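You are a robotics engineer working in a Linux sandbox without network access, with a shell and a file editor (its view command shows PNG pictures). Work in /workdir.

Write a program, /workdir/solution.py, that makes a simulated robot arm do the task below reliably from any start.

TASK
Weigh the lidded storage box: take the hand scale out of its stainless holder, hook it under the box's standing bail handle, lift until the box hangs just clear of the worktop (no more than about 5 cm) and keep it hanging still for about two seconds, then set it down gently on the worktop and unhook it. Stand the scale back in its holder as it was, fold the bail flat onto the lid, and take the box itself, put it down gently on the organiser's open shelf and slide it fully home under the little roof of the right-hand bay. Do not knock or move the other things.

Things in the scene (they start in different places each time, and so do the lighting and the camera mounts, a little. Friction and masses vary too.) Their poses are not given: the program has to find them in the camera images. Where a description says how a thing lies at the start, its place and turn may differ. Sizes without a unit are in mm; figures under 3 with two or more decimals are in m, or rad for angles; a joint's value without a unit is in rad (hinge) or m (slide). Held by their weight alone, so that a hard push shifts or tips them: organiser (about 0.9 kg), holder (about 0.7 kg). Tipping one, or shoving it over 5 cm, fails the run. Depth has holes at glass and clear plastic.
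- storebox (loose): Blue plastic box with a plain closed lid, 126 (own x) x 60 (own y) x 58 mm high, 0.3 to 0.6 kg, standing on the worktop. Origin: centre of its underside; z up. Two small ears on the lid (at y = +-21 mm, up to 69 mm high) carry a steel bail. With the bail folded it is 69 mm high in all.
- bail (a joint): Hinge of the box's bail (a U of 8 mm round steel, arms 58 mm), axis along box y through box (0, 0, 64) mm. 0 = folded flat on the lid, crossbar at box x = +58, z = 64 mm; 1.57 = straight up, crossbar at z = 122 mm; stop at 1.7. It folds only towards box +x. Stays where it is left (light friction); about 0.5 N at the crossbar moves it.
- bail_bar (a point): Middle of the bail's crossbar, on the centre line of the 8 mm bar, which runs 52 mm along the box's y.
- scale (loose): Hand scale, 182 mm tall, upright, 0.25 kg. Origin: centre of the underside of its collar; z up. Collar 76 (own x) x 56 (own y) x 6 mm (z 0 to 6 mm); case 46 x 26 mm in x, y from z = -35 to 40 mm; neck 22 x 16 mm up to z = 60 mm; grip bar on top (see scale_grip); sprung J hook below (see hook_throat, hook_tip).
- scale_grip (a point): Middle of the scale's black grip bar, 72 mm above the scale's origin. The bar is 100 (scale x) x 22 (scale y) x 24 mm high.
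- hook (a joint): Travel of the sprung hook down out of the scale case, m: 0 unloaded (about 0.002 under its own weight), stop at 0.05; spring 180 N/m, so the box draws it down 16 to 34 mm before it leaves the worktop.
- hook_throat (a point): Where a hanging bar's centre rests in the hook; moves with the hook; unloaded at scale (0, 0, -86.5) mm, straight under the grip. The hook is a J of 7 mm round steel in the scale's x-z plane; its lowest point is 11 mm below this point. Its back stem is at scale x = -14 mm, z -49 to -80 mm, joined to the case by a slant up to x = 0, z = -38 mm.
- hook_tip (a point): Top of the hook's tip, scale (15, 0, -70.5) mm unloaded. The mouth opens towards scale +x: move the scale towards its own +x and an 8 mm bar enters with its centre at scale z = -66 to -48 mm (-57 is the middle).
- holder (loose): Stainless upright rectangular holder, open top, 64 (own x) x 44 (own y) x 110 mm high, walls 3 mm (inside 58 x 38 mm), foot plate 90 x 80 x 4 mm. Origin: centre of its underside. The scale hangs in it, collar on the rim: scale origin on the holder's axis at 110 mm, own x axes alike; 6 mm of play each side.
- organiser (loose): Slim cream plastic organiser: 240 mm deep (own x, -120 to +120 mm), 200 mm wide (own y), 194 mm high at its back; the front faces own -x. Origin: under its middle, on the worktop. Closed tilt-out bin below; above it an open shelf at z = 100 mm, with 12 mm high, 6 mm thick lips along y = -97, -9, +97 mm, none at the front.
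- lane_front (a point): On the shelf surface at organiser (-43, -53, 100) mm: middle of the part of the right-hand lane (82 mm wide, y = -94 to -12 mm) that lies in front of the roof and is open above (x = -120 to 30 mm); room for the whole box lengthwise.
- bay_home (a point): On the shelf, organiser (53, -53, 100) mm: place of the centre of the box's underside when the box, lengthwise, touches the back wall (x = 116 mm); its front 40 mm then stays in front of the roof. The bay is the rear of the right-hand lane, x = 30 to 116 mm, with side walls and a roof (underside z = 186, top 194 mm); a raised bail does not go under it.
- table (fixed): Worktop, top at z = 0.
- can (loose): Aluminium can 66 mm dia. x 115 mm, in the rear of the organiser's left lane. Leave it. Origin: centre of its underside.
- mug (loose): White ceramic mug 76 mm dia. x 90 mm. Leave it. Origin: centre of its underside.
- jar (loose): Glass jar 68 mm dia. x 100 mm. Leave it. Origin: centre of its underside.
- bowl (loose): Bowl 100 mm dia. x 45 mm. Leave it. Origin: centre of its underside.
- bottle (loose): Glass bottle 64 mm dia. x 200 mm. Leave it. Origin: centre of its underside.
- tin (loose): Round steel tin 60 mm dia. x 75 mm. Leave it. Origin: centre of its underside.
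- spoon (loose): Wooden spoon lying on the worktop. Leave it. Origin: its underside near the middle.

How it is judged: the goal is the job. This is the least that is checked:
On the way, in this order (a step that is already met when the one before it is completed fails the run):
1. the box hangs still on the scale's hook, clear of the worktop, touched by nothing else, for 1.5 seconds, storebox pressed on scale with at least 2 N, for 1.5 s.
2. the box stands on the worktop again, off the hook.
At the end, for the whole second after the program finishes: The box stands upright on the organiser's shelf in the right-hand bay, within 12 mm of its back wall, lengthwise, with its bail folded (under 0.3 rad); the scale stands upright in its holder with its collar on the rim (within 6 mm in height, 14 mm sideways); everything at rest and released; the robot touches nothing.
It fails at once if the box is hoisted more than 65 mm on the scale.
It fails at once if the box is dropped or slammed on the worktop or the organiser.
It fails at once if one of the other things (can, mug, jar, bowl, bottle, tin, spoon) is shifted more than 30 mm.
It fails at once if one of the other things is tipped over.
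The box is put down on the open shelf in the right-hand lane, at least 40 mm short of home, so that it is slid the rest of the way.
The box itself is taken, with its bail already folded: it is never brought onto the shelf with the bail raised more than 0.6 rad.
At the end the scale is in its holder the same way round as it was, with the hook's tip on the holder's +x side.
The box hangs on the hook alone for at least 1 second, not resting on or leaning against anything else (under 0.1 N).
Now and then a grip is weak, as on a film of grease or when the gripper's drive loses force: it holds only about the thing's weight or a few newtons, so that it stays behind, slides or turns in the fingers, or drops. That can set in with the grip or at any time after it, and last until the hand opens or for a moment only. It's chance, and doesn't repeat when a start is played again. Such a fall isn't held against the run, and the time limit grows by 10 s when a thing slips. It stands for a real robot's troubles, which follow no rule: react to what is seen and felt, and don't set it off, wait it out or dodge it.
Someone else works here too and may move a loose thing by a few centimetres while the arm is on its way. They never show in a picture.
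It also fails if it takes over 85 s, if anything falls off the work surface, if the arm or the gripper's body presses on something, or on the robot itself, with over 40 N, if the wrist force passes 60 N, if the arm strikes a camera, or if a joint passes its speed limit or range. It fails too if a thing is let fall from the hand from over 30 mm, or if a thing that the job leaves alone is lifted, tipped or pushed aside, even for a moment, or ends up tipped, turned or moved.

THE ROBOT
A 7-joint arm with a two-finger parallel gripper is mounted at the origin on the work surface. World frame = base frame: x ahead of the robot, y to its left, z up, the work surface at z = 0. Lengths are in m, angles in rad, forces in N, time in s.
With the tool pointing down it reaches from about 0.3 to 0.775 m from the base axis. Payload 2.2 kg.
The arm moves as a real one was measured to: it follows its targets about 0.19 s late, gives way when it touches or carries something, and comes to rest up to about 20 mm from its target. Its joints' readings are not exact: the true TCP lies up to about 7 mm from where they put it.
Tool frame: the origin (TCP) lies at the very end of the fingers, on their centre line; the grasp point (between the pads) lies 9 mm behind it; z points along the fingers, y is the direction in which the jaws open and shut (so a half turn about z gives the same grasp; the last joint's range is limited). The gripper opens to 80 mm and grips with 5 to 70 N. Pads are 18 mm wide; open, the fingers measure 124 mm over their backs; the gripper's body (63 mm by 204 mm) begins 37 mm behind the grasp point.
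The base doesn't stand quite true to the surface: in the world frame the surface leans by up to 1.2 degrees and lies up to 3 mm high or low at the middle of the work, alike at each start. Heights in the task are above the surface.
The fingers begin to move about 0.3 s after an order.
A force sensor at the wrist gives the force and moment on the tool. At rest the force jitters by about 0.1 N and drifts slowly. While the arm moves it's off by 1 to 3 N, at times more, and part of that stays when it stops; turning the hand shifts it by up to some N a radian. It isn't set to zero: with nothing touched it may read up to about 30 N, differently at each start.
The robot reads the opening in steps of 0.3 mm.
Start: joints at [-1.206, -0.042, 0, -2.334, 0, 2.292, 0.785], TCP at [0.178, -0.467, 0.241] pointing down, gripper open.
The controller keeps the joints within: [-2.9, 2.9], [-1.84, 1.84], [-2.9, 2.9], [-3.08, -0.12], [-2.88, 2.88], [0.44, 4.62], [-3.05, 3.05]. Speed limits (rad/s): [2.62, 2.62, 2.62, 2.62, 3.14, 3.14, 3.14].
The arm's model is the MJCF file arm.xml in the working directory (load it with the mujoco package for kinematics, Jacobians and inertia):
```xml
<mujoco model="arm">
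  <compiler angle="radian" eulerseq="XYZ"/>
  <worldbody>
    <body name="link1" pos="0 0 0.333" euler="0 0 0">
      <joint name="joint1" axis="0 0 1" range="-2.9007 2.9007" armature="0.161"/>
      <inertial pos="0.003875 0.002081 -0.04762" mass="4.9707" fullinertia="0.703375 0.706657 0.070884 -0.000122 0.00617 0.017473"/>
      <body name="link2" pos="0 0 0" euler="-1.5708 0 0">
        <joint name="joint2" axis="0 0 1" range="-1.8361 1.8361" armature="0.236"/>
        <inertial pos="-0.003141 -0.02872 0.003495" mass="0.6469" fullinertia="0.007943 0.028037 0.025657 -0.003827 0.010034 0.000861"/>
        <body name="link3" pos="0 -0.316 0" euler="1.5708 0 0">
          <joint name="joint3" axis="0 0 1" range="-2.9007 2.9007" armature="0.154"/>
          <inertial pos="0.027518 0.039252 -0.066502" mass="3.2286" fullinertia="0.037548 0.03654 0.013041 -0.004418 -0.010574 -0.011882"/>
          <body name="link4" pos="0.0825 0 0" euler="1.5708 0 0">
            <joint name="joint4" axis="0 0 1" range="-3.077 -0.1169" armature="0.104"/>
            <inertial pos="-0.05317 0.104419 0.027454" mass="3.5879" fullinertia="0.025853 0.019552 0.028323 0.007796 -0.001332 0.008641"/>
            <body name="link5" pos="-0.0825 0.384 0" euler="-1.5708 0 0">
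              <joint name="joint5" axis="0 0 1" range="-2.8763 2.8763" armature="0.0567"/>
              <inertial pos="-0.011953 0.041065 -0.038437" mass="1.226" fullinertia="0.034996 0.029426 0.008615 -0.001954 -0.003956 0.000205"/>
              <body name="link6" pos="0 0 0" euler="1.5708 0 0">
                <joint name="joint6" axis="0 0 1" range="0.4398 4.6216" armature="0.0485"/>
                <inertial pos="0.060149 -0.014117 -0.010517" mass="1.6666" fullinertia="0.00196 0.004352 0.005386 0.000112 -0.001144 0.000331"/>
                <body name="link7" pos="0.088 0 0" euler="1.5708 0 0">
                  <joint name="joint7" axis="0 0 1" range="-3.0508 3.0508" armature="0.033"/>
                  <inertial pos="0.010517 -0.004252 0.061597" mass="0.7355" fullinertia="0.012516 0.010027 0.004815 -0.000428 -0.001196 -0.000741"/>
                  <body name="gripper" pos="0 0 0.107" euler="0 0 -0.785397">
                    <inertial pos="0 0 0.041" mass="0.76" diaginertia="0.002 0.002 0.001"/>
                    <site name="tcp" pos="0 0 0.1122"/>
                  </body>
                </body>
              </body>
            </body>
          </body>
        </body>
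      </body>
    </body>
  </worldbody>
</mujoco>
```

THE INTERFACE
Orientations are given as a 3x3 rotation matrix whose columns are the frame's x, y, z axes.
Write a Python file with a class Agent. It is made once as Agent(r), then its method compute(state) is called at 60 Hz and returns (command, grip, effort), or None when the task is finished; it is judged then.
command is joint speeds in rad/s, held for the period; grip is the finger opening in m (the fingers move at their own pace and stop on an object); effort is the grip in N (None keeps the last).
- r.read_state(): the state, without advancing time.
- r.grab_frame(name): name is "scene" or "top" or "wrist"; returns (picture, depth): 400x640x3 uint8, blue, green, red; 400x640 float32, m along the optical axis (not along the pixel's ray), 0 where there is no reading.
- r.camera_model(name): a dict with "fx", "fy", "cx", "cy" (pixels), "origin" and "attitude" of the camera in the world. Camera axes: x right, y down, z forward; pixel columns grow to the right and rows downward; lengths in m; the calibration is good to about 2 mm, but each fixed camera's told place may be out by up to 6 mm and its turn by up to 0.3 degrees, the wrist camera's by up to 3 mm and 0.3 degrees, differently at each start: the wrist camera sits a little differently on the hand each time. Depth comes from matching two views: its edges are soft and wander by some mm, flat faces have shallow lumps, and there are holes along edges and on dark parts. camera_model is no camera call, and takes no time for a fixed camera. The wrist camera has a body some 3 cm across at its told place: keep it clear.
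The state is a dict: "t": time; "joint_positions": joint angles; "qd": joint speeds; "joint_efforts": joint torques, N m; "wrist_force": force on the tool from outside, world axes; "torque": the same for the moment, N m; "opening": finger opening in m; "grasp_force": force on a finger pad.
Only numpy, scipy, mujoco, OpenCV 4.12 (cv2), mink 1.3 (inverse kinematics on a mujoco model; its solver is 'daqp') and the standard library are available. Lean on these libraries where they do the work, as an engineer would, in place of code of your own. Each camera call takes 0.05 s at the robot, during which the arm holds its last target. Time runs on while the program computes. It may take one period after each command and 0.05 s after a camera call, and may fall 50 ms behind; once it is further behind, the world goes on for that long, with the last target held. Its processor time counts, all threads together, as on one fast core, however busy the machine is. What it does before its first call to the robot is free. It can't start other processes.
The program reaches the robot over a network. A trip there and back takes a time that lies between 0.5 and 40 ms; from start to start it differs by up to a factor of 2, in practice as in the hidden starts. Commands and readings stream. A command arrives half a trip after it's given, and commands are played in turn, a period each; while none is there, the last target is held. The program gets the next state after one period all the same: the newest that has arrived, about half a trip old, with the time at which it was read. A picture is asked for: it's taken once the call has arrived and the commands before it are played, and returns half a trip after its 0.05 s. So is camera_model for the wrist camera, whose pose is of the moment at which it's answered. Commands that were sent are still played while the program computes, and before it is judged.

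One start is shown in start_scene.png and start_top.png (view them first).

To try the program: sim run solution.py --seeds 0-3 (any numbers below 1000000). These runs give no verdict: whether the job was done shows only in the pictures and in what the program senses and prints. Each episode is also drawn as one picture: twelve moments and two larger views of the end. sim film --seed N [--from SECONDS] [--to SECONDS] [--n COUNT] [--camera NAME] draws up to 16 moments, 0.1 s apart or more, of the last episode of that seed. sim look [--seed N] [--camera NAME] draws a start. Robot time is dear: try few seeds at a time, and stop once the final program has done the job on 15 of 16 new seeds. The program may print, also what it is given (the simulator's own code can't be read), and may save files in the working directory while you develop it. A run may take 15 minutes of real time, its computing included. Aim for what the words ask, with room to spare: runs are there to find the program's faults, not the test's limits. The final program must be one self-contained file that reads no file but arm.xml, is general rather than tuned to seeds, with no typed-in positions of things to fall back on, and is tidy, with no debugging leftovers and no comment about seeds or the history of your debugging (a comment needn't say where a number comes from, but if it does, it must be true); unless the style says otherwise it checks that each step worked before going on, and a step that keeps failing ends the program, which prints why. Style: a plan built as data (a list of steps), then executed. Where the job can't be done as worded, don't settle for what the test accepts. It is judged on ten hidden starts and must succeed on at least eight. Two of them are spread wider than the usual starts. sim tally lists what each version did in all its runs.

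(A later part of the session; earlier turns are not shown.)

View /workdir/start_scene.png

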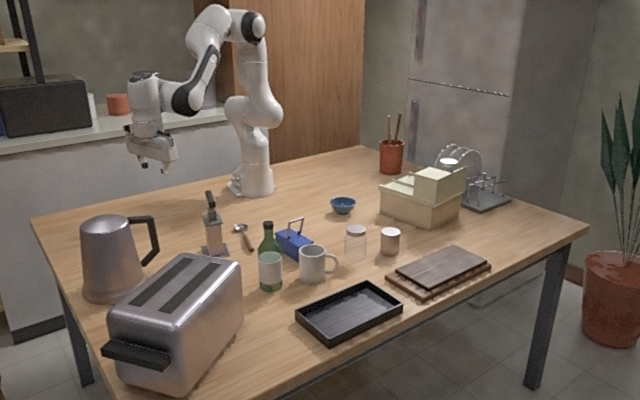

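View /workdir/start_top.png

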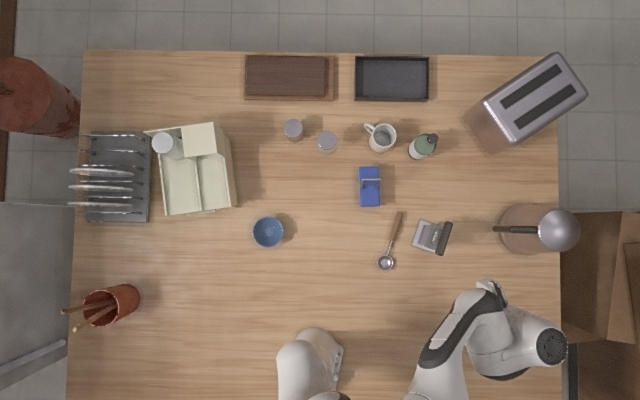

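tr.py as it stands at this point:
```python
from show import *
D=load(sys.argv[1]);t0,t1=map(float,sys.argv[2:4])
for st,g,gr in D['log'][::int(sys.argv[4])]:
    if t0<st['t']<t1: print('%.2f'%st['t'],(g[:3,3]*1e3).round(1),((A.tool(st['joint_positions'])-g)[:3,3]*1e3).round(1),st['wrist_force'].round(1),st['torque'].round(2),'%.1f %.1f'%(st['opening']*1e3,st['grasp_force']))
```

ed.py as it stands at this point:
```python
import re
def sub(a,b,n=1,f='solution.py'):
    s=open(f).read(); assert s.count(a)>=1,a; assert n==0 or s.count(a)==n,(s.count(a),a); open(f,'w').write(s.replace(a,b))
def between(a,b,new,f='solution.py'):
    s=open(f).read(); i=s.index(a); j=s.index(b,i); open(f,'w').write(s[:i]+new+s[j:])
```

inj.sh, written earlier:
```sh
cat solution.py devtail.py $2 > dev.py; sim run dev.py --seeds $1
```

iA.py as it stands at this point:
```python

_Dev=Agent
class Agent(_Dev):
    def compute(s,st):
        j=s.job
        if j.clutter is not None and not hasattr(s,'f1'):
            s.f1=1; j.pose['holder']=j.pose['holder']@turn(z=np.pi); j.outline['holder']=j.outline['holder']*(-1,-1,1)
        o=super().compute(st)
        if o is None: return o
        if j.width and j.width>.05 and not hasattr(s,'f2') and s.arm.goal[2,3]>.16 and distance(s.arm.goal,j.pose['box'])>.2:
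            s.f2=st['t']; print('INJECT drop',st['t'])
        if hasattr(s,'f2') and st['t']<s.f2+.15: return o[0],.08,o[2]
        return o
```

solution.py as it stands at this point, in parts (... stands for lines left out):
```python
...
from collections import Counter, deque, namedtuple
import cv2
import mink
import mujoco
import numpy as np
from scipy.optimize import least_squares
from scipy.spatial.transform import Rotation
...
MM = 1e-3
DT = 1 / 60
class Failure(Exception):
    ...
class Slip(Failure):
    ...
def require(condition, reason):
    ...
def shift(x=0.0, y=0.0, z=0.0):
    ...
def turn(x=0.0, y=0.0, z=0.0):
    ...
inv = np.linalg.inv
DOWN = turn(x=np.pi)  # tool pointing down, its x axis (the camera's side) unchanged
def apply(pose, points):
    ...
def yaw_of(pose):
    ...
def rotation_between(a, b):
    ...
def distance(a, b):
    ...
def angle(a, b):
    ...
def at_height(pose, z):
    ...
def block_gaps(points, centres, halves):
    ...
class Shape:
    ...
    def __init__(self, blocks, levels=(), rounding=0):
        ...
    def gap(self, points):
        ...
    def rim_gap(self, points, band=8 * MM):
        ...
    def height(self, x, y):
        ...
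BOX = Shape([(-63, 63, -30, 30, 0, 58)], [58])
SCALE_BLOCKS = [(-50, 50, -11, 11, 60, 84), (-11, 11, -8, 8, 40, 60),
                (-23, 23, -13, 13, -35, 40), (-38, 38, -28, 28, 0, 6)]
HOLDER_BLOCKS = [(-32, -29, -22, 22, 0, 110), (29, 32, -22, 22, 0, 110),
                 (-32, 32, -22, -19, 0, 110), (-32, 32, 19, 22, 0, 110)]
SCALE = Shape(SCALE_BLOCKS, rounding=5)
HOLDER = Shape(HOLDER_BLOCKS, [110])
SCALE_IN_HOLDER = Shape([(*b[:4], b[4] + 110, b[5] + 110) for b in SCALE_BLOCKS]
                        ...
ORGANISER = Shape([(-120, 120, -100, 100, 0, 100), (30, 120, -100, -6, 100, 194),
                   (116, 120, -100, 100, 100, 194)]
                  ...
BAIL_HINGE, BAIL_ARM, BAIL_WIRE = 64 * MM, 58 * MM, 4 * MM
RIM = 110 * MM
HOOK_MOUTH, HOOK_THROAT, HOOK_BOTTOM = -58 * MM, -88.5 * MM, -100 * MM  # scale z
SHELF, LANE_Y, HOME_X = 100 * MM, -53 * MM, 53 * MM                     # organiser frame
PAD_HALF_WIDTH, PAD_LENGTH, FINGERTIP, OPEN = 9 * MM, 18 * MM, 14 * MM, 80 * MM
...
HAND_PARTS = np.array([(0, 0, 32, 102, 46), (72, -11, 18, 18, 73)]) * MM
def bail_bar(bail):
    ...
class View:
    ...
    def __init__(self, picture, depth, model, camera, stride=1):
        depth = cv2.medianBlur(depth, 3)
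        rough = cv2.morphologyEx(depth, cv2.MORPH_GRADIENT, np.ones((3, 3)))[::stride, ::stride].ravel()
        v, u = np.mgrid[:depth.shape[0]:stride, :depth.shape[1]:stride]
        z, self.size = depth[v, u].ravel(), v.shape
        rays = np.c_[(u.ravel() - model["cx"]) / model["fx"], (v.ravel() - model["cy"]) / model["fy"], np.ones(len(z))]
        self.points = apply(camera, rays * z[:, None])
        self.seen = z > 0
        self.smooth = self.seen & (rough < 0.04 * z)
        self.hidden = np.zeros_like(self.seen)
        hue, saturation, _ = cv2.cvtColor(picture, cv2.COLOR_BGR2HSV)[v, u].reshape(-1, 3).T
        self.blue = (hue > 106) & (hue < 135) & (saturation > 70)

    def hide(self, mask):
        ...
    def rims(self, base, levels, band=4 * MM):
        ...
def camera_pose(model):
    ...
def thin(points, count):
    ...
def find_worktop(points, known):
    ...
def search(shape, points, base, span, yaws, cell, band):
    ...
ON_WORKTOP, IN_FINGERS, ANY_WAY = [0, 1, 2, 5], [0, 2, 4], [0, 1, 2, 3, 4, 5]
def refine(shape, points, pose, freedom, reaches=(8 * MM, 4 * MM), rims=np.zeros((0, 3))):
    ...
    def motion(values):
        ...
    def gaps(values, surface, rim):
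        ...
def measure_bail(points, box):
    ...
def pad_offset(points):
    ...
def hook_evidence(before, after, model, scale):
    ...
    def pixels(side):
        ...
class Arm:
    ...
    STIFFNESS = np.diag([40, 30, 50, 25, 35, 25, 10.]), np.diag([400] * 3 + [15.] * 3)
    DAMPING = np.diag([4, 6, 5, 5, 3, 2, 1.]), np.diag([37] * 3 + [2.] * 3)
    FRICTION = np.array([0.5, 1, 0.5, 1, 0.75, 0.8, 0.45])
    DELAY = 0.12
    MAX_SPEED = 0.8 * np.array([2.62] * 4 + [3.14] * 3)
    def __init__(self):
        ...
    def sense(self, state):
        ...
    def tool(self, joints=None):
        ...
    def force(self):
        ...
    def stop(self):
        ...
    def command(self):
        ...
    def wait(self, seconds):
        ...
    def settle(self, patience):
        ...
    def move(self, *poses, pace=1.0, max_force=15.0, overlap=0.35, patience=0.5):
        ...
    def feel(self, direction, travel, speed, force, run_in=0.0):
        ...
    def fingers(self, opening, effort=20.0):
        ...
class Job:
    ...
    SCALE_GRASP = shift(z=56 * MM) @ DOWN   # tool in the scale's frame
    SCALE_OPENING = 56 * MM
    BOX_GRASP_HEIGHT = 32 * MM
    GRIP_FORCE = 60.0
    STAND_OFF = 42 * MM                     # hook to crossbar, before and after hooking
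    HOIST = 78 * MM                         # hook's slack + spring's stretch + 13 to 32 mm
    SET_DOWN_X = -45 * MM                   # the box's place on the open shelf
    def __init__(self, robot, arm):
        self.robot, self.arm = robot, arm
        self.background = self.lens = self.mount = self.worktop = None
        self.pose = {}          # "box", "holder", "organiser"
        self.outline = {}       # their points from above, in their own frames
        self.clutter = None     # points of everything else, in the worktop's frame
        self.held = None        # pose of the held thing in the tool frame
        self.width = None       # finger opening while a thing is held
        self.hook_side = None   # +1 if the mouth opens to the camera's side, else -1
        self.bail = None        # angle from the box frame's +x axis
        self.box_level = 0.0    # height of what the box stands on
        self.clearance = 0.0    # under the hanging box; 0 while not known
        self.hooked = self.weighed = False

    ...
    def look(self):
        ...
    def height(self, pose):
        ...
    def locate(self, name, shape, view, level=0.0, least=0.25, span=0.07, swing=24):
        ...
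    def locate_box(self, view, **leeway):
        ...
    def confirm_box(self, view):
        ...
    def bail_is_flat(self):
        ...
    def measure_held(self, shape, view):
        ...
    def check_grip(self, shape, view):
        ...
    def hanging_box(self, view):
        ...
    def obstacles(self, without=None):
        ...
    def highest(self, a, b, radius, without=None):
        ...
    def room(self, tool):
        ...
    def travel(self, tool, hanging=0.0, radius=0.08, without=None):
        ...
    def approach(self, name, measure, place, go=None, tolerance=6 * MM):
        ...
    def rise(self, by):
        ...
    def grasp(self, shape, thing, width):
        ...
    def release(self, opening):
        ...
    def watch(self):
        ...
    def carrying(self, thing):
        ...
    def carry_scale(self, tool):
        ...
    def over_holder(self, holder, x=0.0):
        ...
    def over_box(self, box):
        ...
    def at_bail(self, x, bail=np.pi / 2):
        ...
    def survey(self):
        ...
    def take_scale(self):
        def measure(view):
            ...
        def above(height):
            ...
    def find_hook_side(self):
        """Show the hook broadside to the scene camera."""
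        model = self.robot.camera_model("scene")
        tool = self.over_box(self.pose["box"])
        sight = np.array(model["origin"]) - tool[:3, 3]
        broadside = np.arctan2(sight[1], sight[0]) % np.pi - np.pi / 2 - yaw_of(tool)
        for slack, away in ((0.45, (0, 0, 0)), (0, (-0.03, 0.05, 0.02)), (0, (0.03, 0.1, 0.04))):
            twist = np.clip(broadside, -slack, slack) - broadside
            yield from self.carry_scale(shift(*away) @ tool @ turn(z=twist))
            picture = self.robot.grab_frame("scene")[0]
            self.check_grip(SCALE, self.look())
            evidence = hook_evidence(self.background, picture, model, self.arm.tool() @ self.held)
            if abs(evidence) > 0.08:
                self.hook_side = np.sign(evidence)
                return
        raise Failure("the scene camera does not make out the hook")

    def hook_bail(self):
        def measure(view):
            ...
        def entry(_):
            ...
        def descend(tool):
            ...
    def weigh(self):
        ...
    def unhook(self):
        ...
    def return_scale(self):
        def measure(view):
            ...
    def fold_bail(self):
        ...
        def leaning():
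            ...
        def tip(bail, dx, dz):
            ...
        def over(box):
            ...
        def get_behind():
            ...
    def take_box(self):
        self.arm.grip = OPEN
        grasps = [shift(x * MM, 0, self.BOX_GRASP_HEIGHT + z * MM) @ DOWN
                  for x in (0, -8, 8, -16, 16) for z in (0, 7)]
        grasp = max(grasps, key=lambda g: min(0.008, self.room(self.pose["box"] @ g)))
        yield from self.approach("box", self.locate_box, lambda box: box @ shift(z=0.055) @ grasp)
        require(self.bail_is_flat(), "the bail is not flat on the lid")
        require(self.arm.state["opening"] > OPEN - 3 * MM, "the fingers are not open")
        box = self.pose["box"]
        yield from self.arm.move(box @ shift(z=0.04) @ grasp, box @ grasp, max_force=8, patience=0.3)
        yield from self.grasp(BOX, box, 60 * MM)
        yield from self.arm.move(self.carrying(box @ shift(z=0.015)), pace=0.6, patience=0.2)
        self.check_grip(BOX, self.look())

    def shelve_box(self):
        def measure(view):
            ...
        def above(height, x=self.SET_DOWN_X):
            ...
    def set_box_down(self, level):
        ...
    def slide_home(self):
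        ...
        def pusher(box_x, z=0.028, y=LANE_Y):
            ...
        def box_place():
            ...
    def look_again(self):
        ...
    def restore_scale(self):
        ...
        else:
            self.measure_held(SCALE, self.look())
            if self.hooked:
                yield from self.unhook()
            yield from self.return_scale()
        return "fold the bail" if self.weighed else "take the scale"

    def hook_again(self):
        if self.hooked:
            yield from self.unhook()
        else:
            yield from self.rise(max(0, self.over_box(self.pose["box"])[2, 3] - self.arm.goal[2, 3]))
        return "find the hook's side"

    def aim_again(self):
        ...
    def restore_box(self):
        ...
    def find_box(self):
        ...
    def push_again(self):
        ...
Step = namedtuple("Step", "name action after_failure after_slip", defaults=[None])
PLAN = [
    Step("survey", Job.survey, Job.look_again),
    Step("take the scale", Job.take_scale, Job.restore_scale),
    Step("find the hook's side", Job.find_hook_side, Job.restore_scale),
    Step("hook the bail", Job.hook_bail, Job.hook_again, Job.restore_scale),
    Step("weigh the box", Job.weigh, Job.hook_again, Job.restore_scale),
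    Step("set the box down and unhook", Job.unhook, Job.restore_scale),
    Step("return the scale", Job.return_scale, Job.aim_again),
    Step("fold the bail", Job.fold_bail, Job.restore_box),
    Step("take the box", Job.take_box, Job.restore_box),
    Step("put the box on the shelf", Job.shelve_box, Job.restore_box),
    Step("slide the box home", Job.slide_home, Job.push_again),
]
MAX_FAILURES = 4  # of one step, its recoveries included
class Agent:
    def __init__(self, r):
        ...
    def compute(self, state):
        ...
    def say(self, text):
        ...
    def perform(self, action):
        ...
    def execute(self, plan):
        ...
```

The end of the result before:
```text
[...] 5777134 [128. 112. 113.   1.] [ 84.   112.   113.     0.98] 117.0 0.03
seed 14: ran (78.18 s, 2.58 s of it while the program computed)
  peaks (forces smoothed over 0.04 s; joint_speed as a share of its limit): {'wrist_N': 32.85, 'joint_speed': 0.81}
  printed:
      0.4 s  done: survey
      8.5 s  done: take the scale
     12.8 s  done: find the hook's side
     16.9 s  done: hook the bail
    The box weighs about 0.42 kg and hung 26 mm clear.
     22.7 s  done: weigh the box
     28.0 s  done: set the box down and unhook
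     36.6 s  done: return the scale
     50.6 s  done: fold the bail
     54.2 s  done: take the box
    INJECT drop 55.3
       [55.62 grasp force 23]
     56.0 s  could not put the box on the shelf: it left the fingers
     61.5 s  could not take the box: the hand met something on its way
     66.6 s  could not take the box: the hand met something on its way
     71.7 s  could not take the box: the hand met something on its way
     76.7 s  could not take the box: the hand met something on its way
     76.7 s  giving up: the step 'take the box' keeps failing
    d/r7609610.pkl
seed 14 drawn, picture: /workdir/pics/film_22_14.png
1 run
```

```bash
cd /workdir; python3 show.py -1 38 63; python3 tr.py -1 60.6 62 3; python3 tr.py -1 39 43 6; sim film --seed 14 --from 55.2 --to 62 --n 12
```

View /workdir/m.png

```text
41.1 wrist [547.6  31.5 182.8 -20.9] held None b[573.7  22.8   6.  -21.2] 1.58 F [ 3.83  2.91 -1.55] 0.0
42.3 wrist [592.9  14.6 120.5 -21.5] held None b[572.8  22.2   5.3 -20.9] 1.58 F [ 3.46  2.56 -1.47] 0.0
44.5 wrist [545.8  30.8 181.5 -21. ] held None b[574.   23.6   6.  -20.6] 1.71 F [ 4.04  2.63 -1.71] 0.0
45.6 wrist [542.7  34.3 119.3 -20.6] held None b[572.8  24.9   5.8 -20.9] 1.71 F [ 4.02  2.33 -1.34] 0.0
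46.5 wrist [572.8  23.5 116.3 -21. ] held None b[572.7  23.7   5.7 -20.4] 1.3 F [ 3.53  3.03 -1.32] 0.1
50.6 wrist [571.8  23.2 109.8 -20.3] held None b[573.4  22.7   5.2 -21.3] 0.0 F [ 3.65  2.5  -1.7 ] 0.0
51.5 wrist [570.7  23.1  93.2 -21.2] held [ 1.06  0.   32.48  0.  ] b[572.6  23.3   5.4 -21.2] 0.0 F [ 4.05  2.75 -1.65] 0.0
53.3 wrist [570.7  23.3  37.9 -21.2] held [-1.43 -0.   32.15  0.14] 0.0 F [ 2.88  3.02 -0.51] 59.9
54.2 wrist [575.3  23.5  52.3 -21.2] held None 0.0 F [ 4.08  2.74 -5.35] 60.0
58.7 wrist [377.1 331.4 271.6   6.8] held None b[451.2 262.8   7.4   6.8] 0.0 F [ 4.22  2.9  -1.47] 0.0
59.8 wrist [421.5 257.5 182.2   6.7] held None b[448.7 260.4   7.    8.3] 0.0 F [ 4.29  2.69 -1.18] 0.0
61.2 wrist [453.7 261.  105.8   8.5] held None b[446.7 260.1   6.1   8.4] 0.0 F [0.31 1.19 6.96] 4.3
60.65 [454.3 260.4 101.2] [-0.5  0.7  5.1] [ 4.   2.8 -1.4] [-0.01  0.06 -0.08] 80.0 0.0
60.70 [454.3 260.4 101.2] [-0.7  0.6  4.7] [3.6 2.8 1.9] [ 0.2   0.08 -0.17] 80.0 2.5
60.75 [454.3 260.4 101.2] [-0.6  0.6  4.6] [0.8 1.4 5.7] [0.03 0.79 0.05] 80.0 3.8
60.80 [454.3 260.4 101.2] [-0.6  0.6  4.6] [0.8 1.4 4.4] [-0.02  0.74  0.06] 80.0 2.9
60.85 [454.3 260.4 101.2] [-0.6  0.6  4.6] [1.1 1.3 4.5] [-0.03  0.73  0.04] 80.0 3.0
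60.90 [454.3 260.4 101.2] [-0.6  0.6  4.6] [1.2 1.1 5. ] [-0.02  0.72  0.05] 80.0 3.1
60.95 [454.3 260.4 101.2] [-0.6  0.6  4.6] [1.2 1.4 4.6] [-0.02  0.73  0.05] 80.0 3.1
61.00 [454.3 260.4 101.2] [-0.6  0.6  4.6] [0.9 1.4 4.7] [-0.02  0.73  0.05] 80.0 3.1
61.05 [454.3 260.4 101.2] [-0.6  0.6  4.6] [1.  1.1 5.2] [-0.01  0.78  0.06] 80.0 3.4
61.10 [454.3 260.4 101.2] [-0.6  0.6  4.6] [0.9 1.2 5.6] [0.01 0.82 0.07] 80.0 3.6
61.15 [454.3 260.4 101.2] [-0.6  0.6  4.6] [0.4 1.1 6.1] [0.02 0.86 0.08] 80.0 3.8
61.32 [454.3 260.4 101. ] [-0.6  0.6  4.7] [0.4 1.3 7.2] [0.06 0.95 0.11] 80.0 4.4
61.37 [454.1 260.4  99.1] [-0.4  0.6  6.6] [-0.   1.   7.4] [0.06 0.95 0.1 ] 80.0 4.4
61.42 [453.7 260.4  95. ] [-0.1  0.6 10.6] [-1.5 -0.5 12.7] [0.03 1.36 0.19] 80.0 7.1
61.47 [453.5 260.9 105.4] [0. 0. 0.] [-4.9 -2.4 23.7] [0.06 2.16 0.36] 80.0 12.7
61.52 [453.5 260.9 105.4] [ 0.  0. -0.] [-7.2 -3.7 26.9] [-0.07  2.62  0.46] 80.0 14.2
61.57 [453.5 260.9 105.4] [0.1 0.  0. ] [-5.8 -2.8 24. ] [-0.    2.37  0.41] 80.0 13.0
61.62 [453.5 260.9 105.4] [0.2 0.1 0.4] [-1.1  0.7  8.1] [0.01 1.22 0.15] 80.0 5.0
61.67 [453.5 260.9 105.4] [0.2 0.1 0.4] [-1.   0.4  7.7] [-0.04  1.2   0.15] 80.0 4.6
61.72 [453.5 260.9 105.4] [0.2 0.1 0.4] [-0.9  0.5  7.7] [-0.06  1.2   0.16] 80.0 4.6
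61.77 [453.5 260.9 105.4] [0.2 0.1 0.4] [-1.   0.6  7.8] [-0.06  1.2   0.15] 80.0 4.6
61.82 [453.5 260.9 105.4] [0.2 0.1 0.4] [-1.   0.6  8. ] [-0.06  1.21  0.16] 80.0 4.6
61.87 [453.5 260.9 105.4] [0.2 0.1 0.4] [-0.9  0.6  7.8] [-0.05  1.19  0.15] 80.0 4.6
61.92 [453.5 260.9 105.4] [0.2 0.1 0.4] [-0.9  0.5  7.7] [-0.05  1.19  0.15] 80.0 4.6
61.97 [453.5 260.9 105.4] [0.2 0.1 0.4] [-0.9  0.5  8.1] [-0.05  1.2   0.16] 80.0 4.6
39.08 [547.8  -7.8 225.5] [  0.  -14.9  -0.2] [ 5.   1.2 -2.3] [-0.02  0.08 -0.1 ] 0.3 0.0
39.18 [547.9   2.1 225.4] [ -0.2 -13.1  -0. ] [ 4.1  2.2 -1.6] [-0.02  0.09 -0.11] 0.3 0.0
39.28 [548.   10.5 225.3] [  0.1 -10.5   0.3] [ 4.   2.9 -1.5] [ 0.01  0.08 -0.1 ] 0.3 0.0
39.38 [548.   17.3 225.2] [ 0.2 -7.9  0.5] [ 3.9  2.8 -2. ] [ 0.02  0.06 -0.1 ] 0.3 0.0
39.48 [548.1  22.7 225.1] [-0.  -6.2  0.6] [ 4.   2.9 -1.4] [ 0.    0.08 -0.09] 0.3 0.0
39.58 [548.1  26.6 225.1] [-0.2 -5.1  0.6] [ 4.4  2.7 -1.7] [-0.01  0.08 -0.09] 0.3 0.0
39.68 [548.2  29.2 225. ] [-0.4 -4.2  0.7] [ 4.7  2.7 -1.1] [-0.01  0.08 -0.09] 0.3 0.0
39.78 [548.2  30.7 225. ] [-0.6 -2.8  0.7] [ 4.2  2.5 -1.3] [-0.    0.08 -0.08] 0.3 0.0
39.88 [548.2  31.3 224.9] [-0.7 -1.1  0.8] [ 3.8  2.8 -1.8] [-0.01  0.08 -0.07] 0.3 0.0
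39.98 [548.2  31.4 220.1] [-0.8 -0.   5.6] [ 3.5  2.9 -1.4] [-0.    0.08 -0.07] 0.3 0.0
40.08 [548.2  31.5 206.6] [-0.3  0.2 15.4] [3.4 2.9 0.5] [-0.03  0.06 -0.07] 0.3 0.0
40.18 [548.2  31.5 191.2] [-0.5  0.1 17.3] [ 3.3  3.1 -1.4] [-0.01  0.06 -0.07] 0.3 0.0
40.28 [548.2  31.5 182.6] [-1.6  0.   9.7] [ 2.9  2.5 -2. ] [-0.01  0.11 -0.08] 0.3 0.0
40.38 [548.2  31.5 181.6] [-1.4  0.   2.2] [ 3.7  2.5 -3.4] [-0.02  0.06 -0.08] 0.3 0.0
40.48 [548.2  31.5 181.6] [-0.4  0.1  2.1] [ 4.3  2.7 -1.1] [-0.01  0.   -0.07] 0.3 0.0
40.58 [548.2  31.5 181.6] [-0.4  0.1  2.1] [ 3.9  2.8 -1.6] [-0.02  0.09 -0.08] 0.3 0.0
40.68 [548.2  31.5 181.6] [-0.4  0.1  2.1] [ 3.8  2.6 -1.3] [-0.01  0.08 -0.08] 0.3 0.0
40.78 [548.2  31.5 181.6] [-0.4  0.1  2.1] [ 3.9  2.6 -1.6] [-0.02  0.08 -0.08] 0.3 0.0
40.88 [548.2  31.5 181.6] [-0.4  0.1  1.9] [ 3.8  2.8 -1.4] [-0.01  0.08 -0.07] 0.3 0.0
40.98 [548.2  31.5 181.6] [-0.5  0.1  1.6] [ 4.   2.8 -1.2] [-0.02  0.08 -0.07] 0.3 0.0
41.20 [550.5  30.6 181.6] [-2.8  0.9  0.7] [ 4.1  2.9 -1.4] [-0.02  0.08 -0.08] 0.3 0.0
41.30 [560.9  26.5 181.6] [-12.    4.6   0.1] [ 2.3  3.2 -1.9] [ 0.02  0.25 -0.08] 0.3 0.0
41.40 [576.2  20.5 181.6] [-16.8   8.   -0.5] [ 2.5  3.3 -2.5] [ 0.02  0.2  -0.07] 0.3 0.0
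41.50 [588.2  15.9 181. ] [-12.2   7.7  -0.3] [ 4.7  4.  -2.1] [-0.    0.01 -0.08] 0.3 0.0
41.60 [591.8  14.5 173.7] [-4.8  4.   6.1] [ 5.1  2.  -0.2] [-0.06 -0.05 -0.07] 0.3 0.0
41.70 [591.8  14.5 157.6] [-2.7  1.1 16.1] [ 4.7  1.7 -0.9] [-0.06  0.03 -0.06] 0.3 0.0
41.80 [591.8  14.5 138.6] [-2.8  0.1 20.9] [ 4.2  2.6 -0.9] [-0.03  0.11 -0.07] 0.3 0.0
41.90 [591.8  14.5 124.5] [-0.   0.1 16.6] [ 4.5  2.3 -2.6] [-0.01  0.06 -0.07] 0.3 0.0
42.00 [591.8  14.5 119.6] [1.8 0.1 6.6] [ 3.8  3.2 -2.7] [-0.02  0.04 -0.06] 0.3 0.0
42.10 [591.8  14.5 119.5] [1.1 0.1 1. ] [ 3.6  2.7 -2.5] [-0.02  0.11 -0.07] 0.3 0.0
42.20 [591.8  14.5 119.5] [1.1 0.1 1. ] [ 3.9  2.5 -1.4] [-0.01  0.07 -0.07] 0.3 0.0
42.42 [590.7  14.9 119.3] [ 2.1 -0.3  1.2] [ 3.9  2.8 -1.3] [-0.01  0.08 -0.07] 0.3 0.0
42.52 [586.7  16.3 118.7] [ 5.2 -1.8  0.9] [ 4.3  2.6 -1.1] [-0.02  0.03 -0.07] 0.3 0.0
42.62 [580.1  18.7 117.7] [ 7.8 -4.1 -0.5] [ 4.   2.5 -1.8] [-0.03  0.04 -0.07] 0.3 0.0
42.72 [573.1  21.1 116.6] [ 8.1 -5.3 -1.8] [ 3.9  1.9 -1.8] [-0.03  0.07 -0.08] 0.3 0.0
42.82 [568.1  22.9 115.8] [ 6.3 -4.5 -1.5] [ 4.6  1.7 -2.3] [-0.06  0.05 -0.08] 0.3 0.2
42.92 [566.2  23.6 115.5] [ 4.7 -3.   0.4] [ 5.   1.5 -3.3] [-0.15 -0.16 -0.09] 0.3 0.7
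picture: /workdir/pics/part_0_14.png
```

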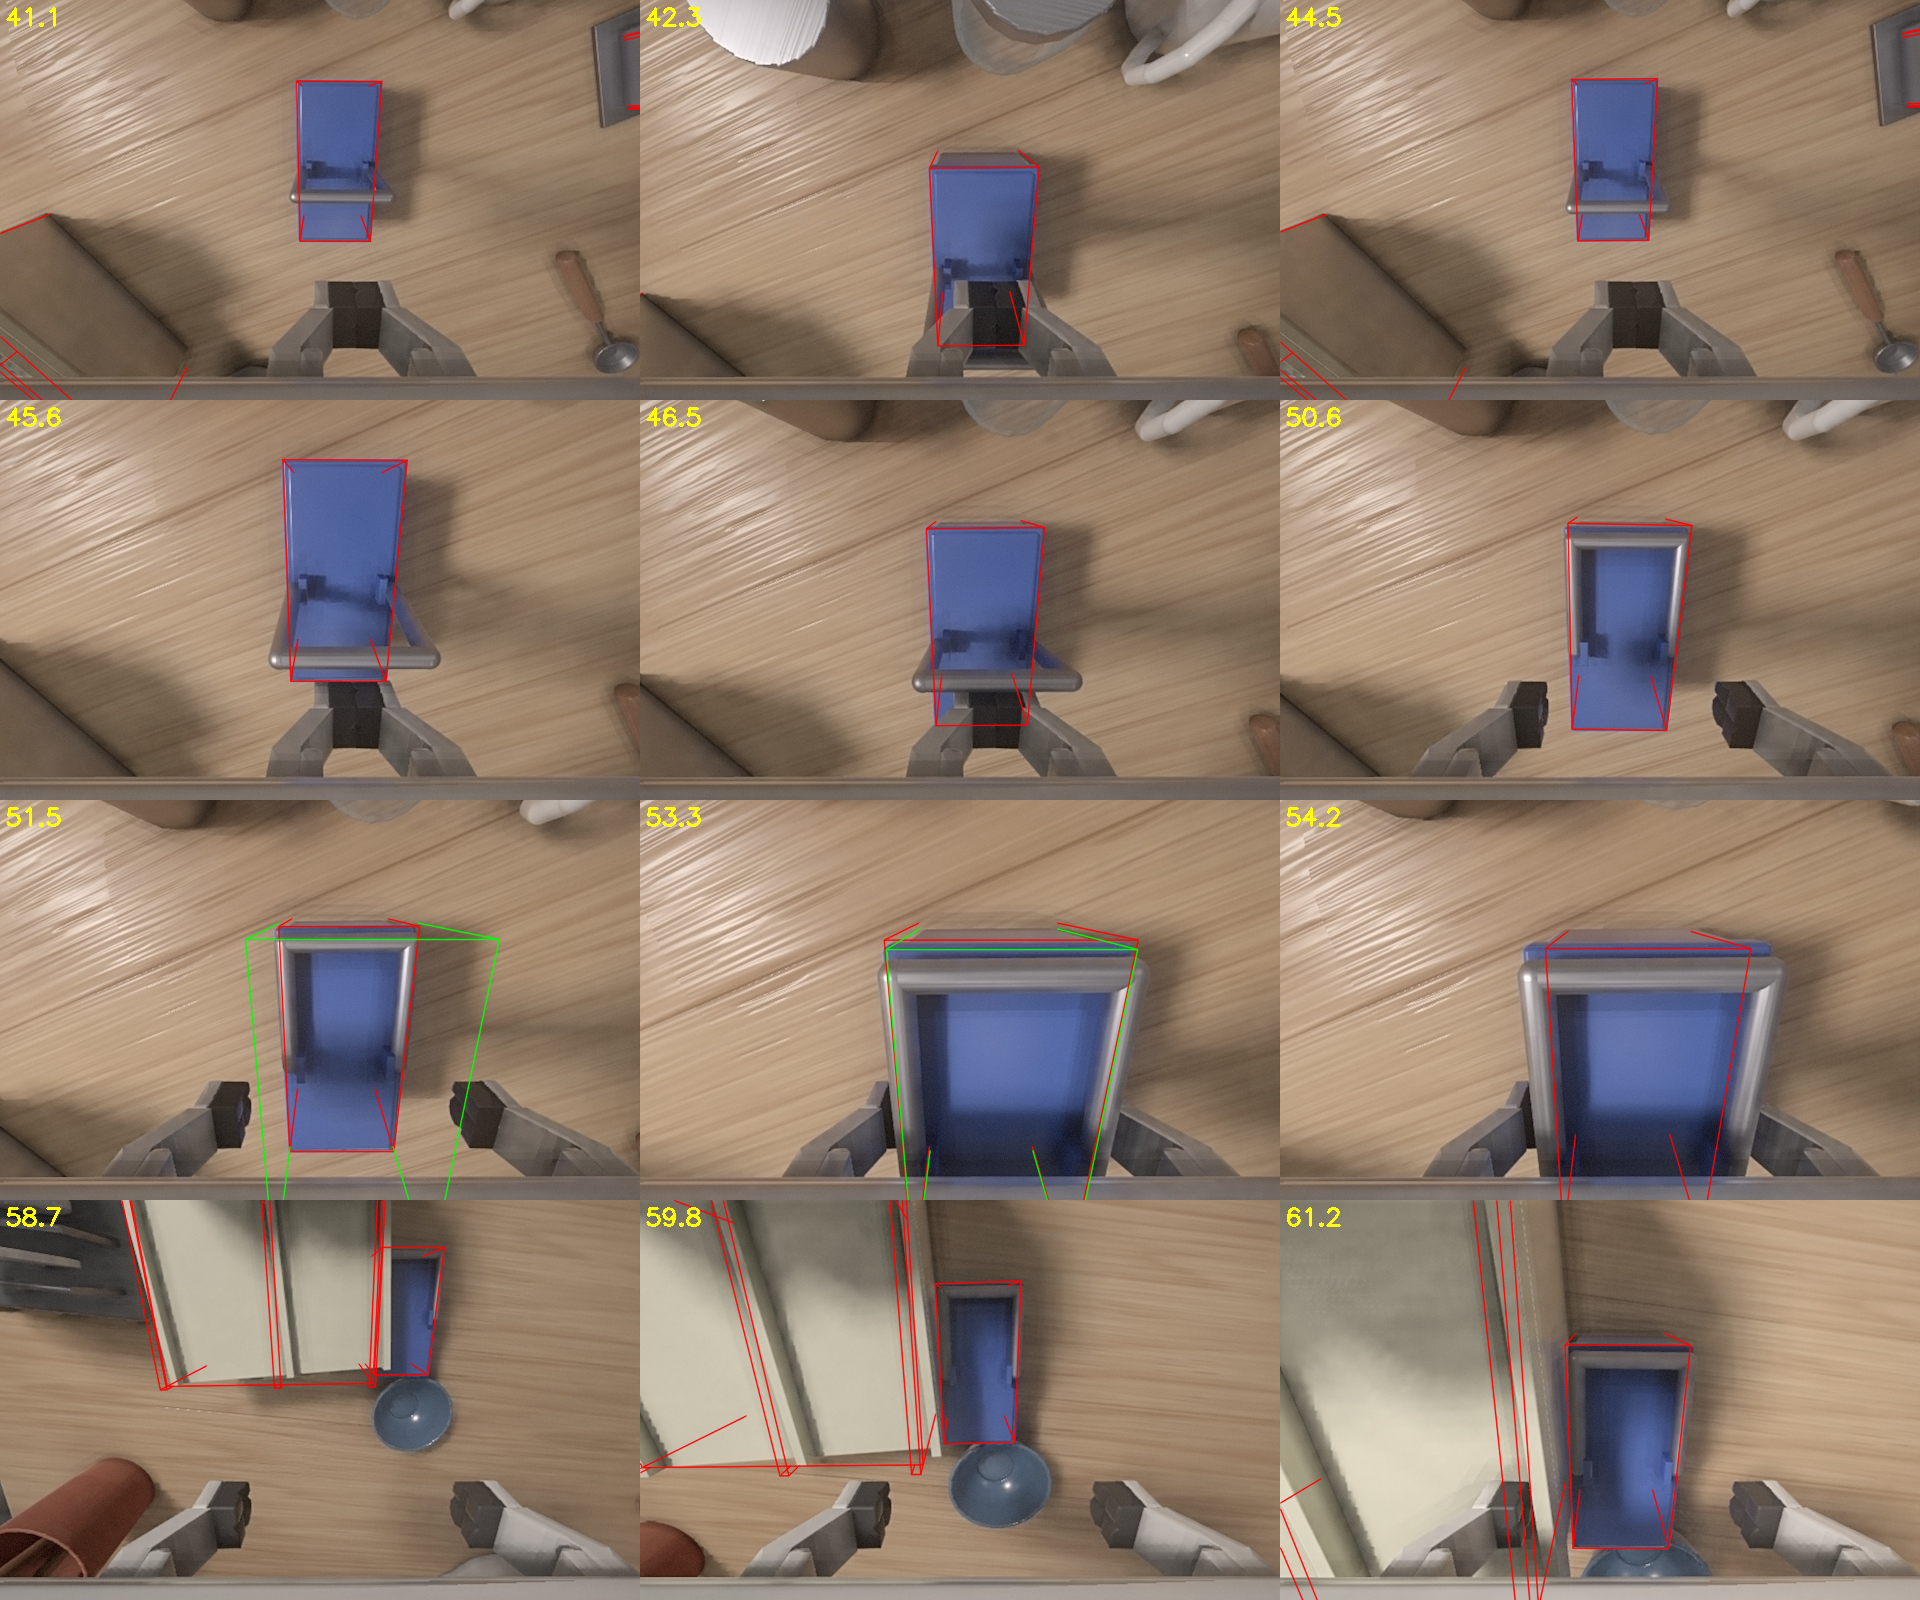

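```bash
cd /workdir; cat > e8.py <<'E'
from ed import *
sub('(saturation > 70)','(saturation > 45)')
sub('''                  for x in (0, -8, 8, -16, 16) for z in (0, 7)]
        grasp = max(grasps, key=lambda g: min(0.008, self.room(self.pose["box"] @ g)))
''','''                  for heights in ((0, 7), (14,)) for x in (0, -8, 8, -16, 16) for z in heights]
        grasp = max(grasps, key=lambda g: min(0.008, self.room(self.pose["box"] @ g)))
        require(self.room(self.pose["box"] @ grasp) > -0.012, "there is no room for the hand beside the box")
''')
sub('''        model = self.robot.camera_model("scene")
        tool = self.over_box''','''        if self.hook_side:
            return
        model = self.robot.camera_model("scene")
        tool = self.over_box''')
sub('''    def hook_again(self):
''','''    def hook_again(self):
        """Draw the hook clear of the box, to look at both afresh."""
''')
sub('''        return "find the hook's side"
''','''        self.hook_side = None
        return "find the hook's side"
''')
E
python3 e8.py
cat > iB.py <<'E'

_Dev=Agent
_hb=Job.hanging_box
def hb(j,v):
    if not hasattr(j,'fk'): j.fk=1; raise Slip('INJECTED')
    return _hb(j,v)
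Job.hanging_box=hb
E
cat > iC.py <<'E'

_Dev=Agent
class Agent(_Dev):
    def compute(s,st):
        j=s.job
        o=super().compute(st)
        if o is None: return o
        if j.width and j.width<.05 and not hasattr(s,'f1') and s.arm.goal[2,3]>.183:
            s.f1=st['t']; print('INJECT scale drop',st['t'])
        if j.width and j.width>.05 and not hasattr(s,'f2') and s.arm.goal[2,3]>.06:
            s.f2=st['t']; print('INJECT drop',st['t'])
        if any(hasattr(s,f) and st['t']<getattr(s,f)+.15 for f in ('f1','f2')): return o[0],.08,o[2]
        return o
E
sh inj.sh 10 iB.py; sh inj.sh 15 iC.py
```

```text
seed 10: ran (84.78 s, 3.74 s of it while the program computed)
  peaks (forces smoothed over 0.04 s; joint_speed as a share of its limit): {'wrist_N': 9.35, 'joint_speed': 0.39}
  printed:
      0.4 s  done: survey
      7.4 s  done: take the scale
     10.0 s  done: find the hook's side
     13.9 s  done: hook the bail
     17.5 s  could not weigh the box: INJECTED
     34.8 s  done: take the scale
     34.8 s  done: find the hook's side
     39.8 s  done: hook the bail
    The box weighs about 0.43 kg and hung 22 mm clear.
     45.7 s  done: weigh the box
     50.5 s  done: set the box down and unhook
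     58.2 s  done: return the scale
     66.3 s  done: fold the bail
     70.1 s  done: take the box
     76.0 s  done: put the box on the shelf
    The box is home, 0.2 mm from the back wall as seen.
     83.2 s  done: slide the box home
    d/r8100413.pkl
seed 10 drawn, picture: /workdir/pics/film_23_10.png
1 run
seed 15: ran (71.25 s, 2.84 s of it while the program computed)
  peaks (forces smoothed over 0.04 s; joint_speed as a share of its limit): {'wrist_N': 9.22, 'joint_speed': 0.53}
  printed:
      0.4 s  done: survey
    INJECT scale drop 5.6583
       [5.99 grasp force 3]
      6.4 s  could not take the scale: it left the fingers
     13.2 s  done: take the scale
     15.6 s  done: find the hook's side
     18.4 s  done: hook the bail
    The box weighs about 0.46 kg and hung 23 mm clear.
     24.4 s  done: weigh the box
     29.2 s  done: set the box down and unhook
     37.4 s  done: return the scale
     45.4 s  done: fold the bail
     48.5 s  done: take the box
    INJECT drop 48.65
       [48.98 grasp force 3]
     49.4 s  could not put the box on the shelf: it left the fingers
     56.6 s  done: take the box
     62.9 s  done: put the box on the shelf
    The box is home, 0.1 mm from the back wall as seen.
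     69.7 s  done: slide the box home
    d/r14309321.pkl
seed 15 drawn, picture: /workdir/pics/film_24_15.png
1 run
```

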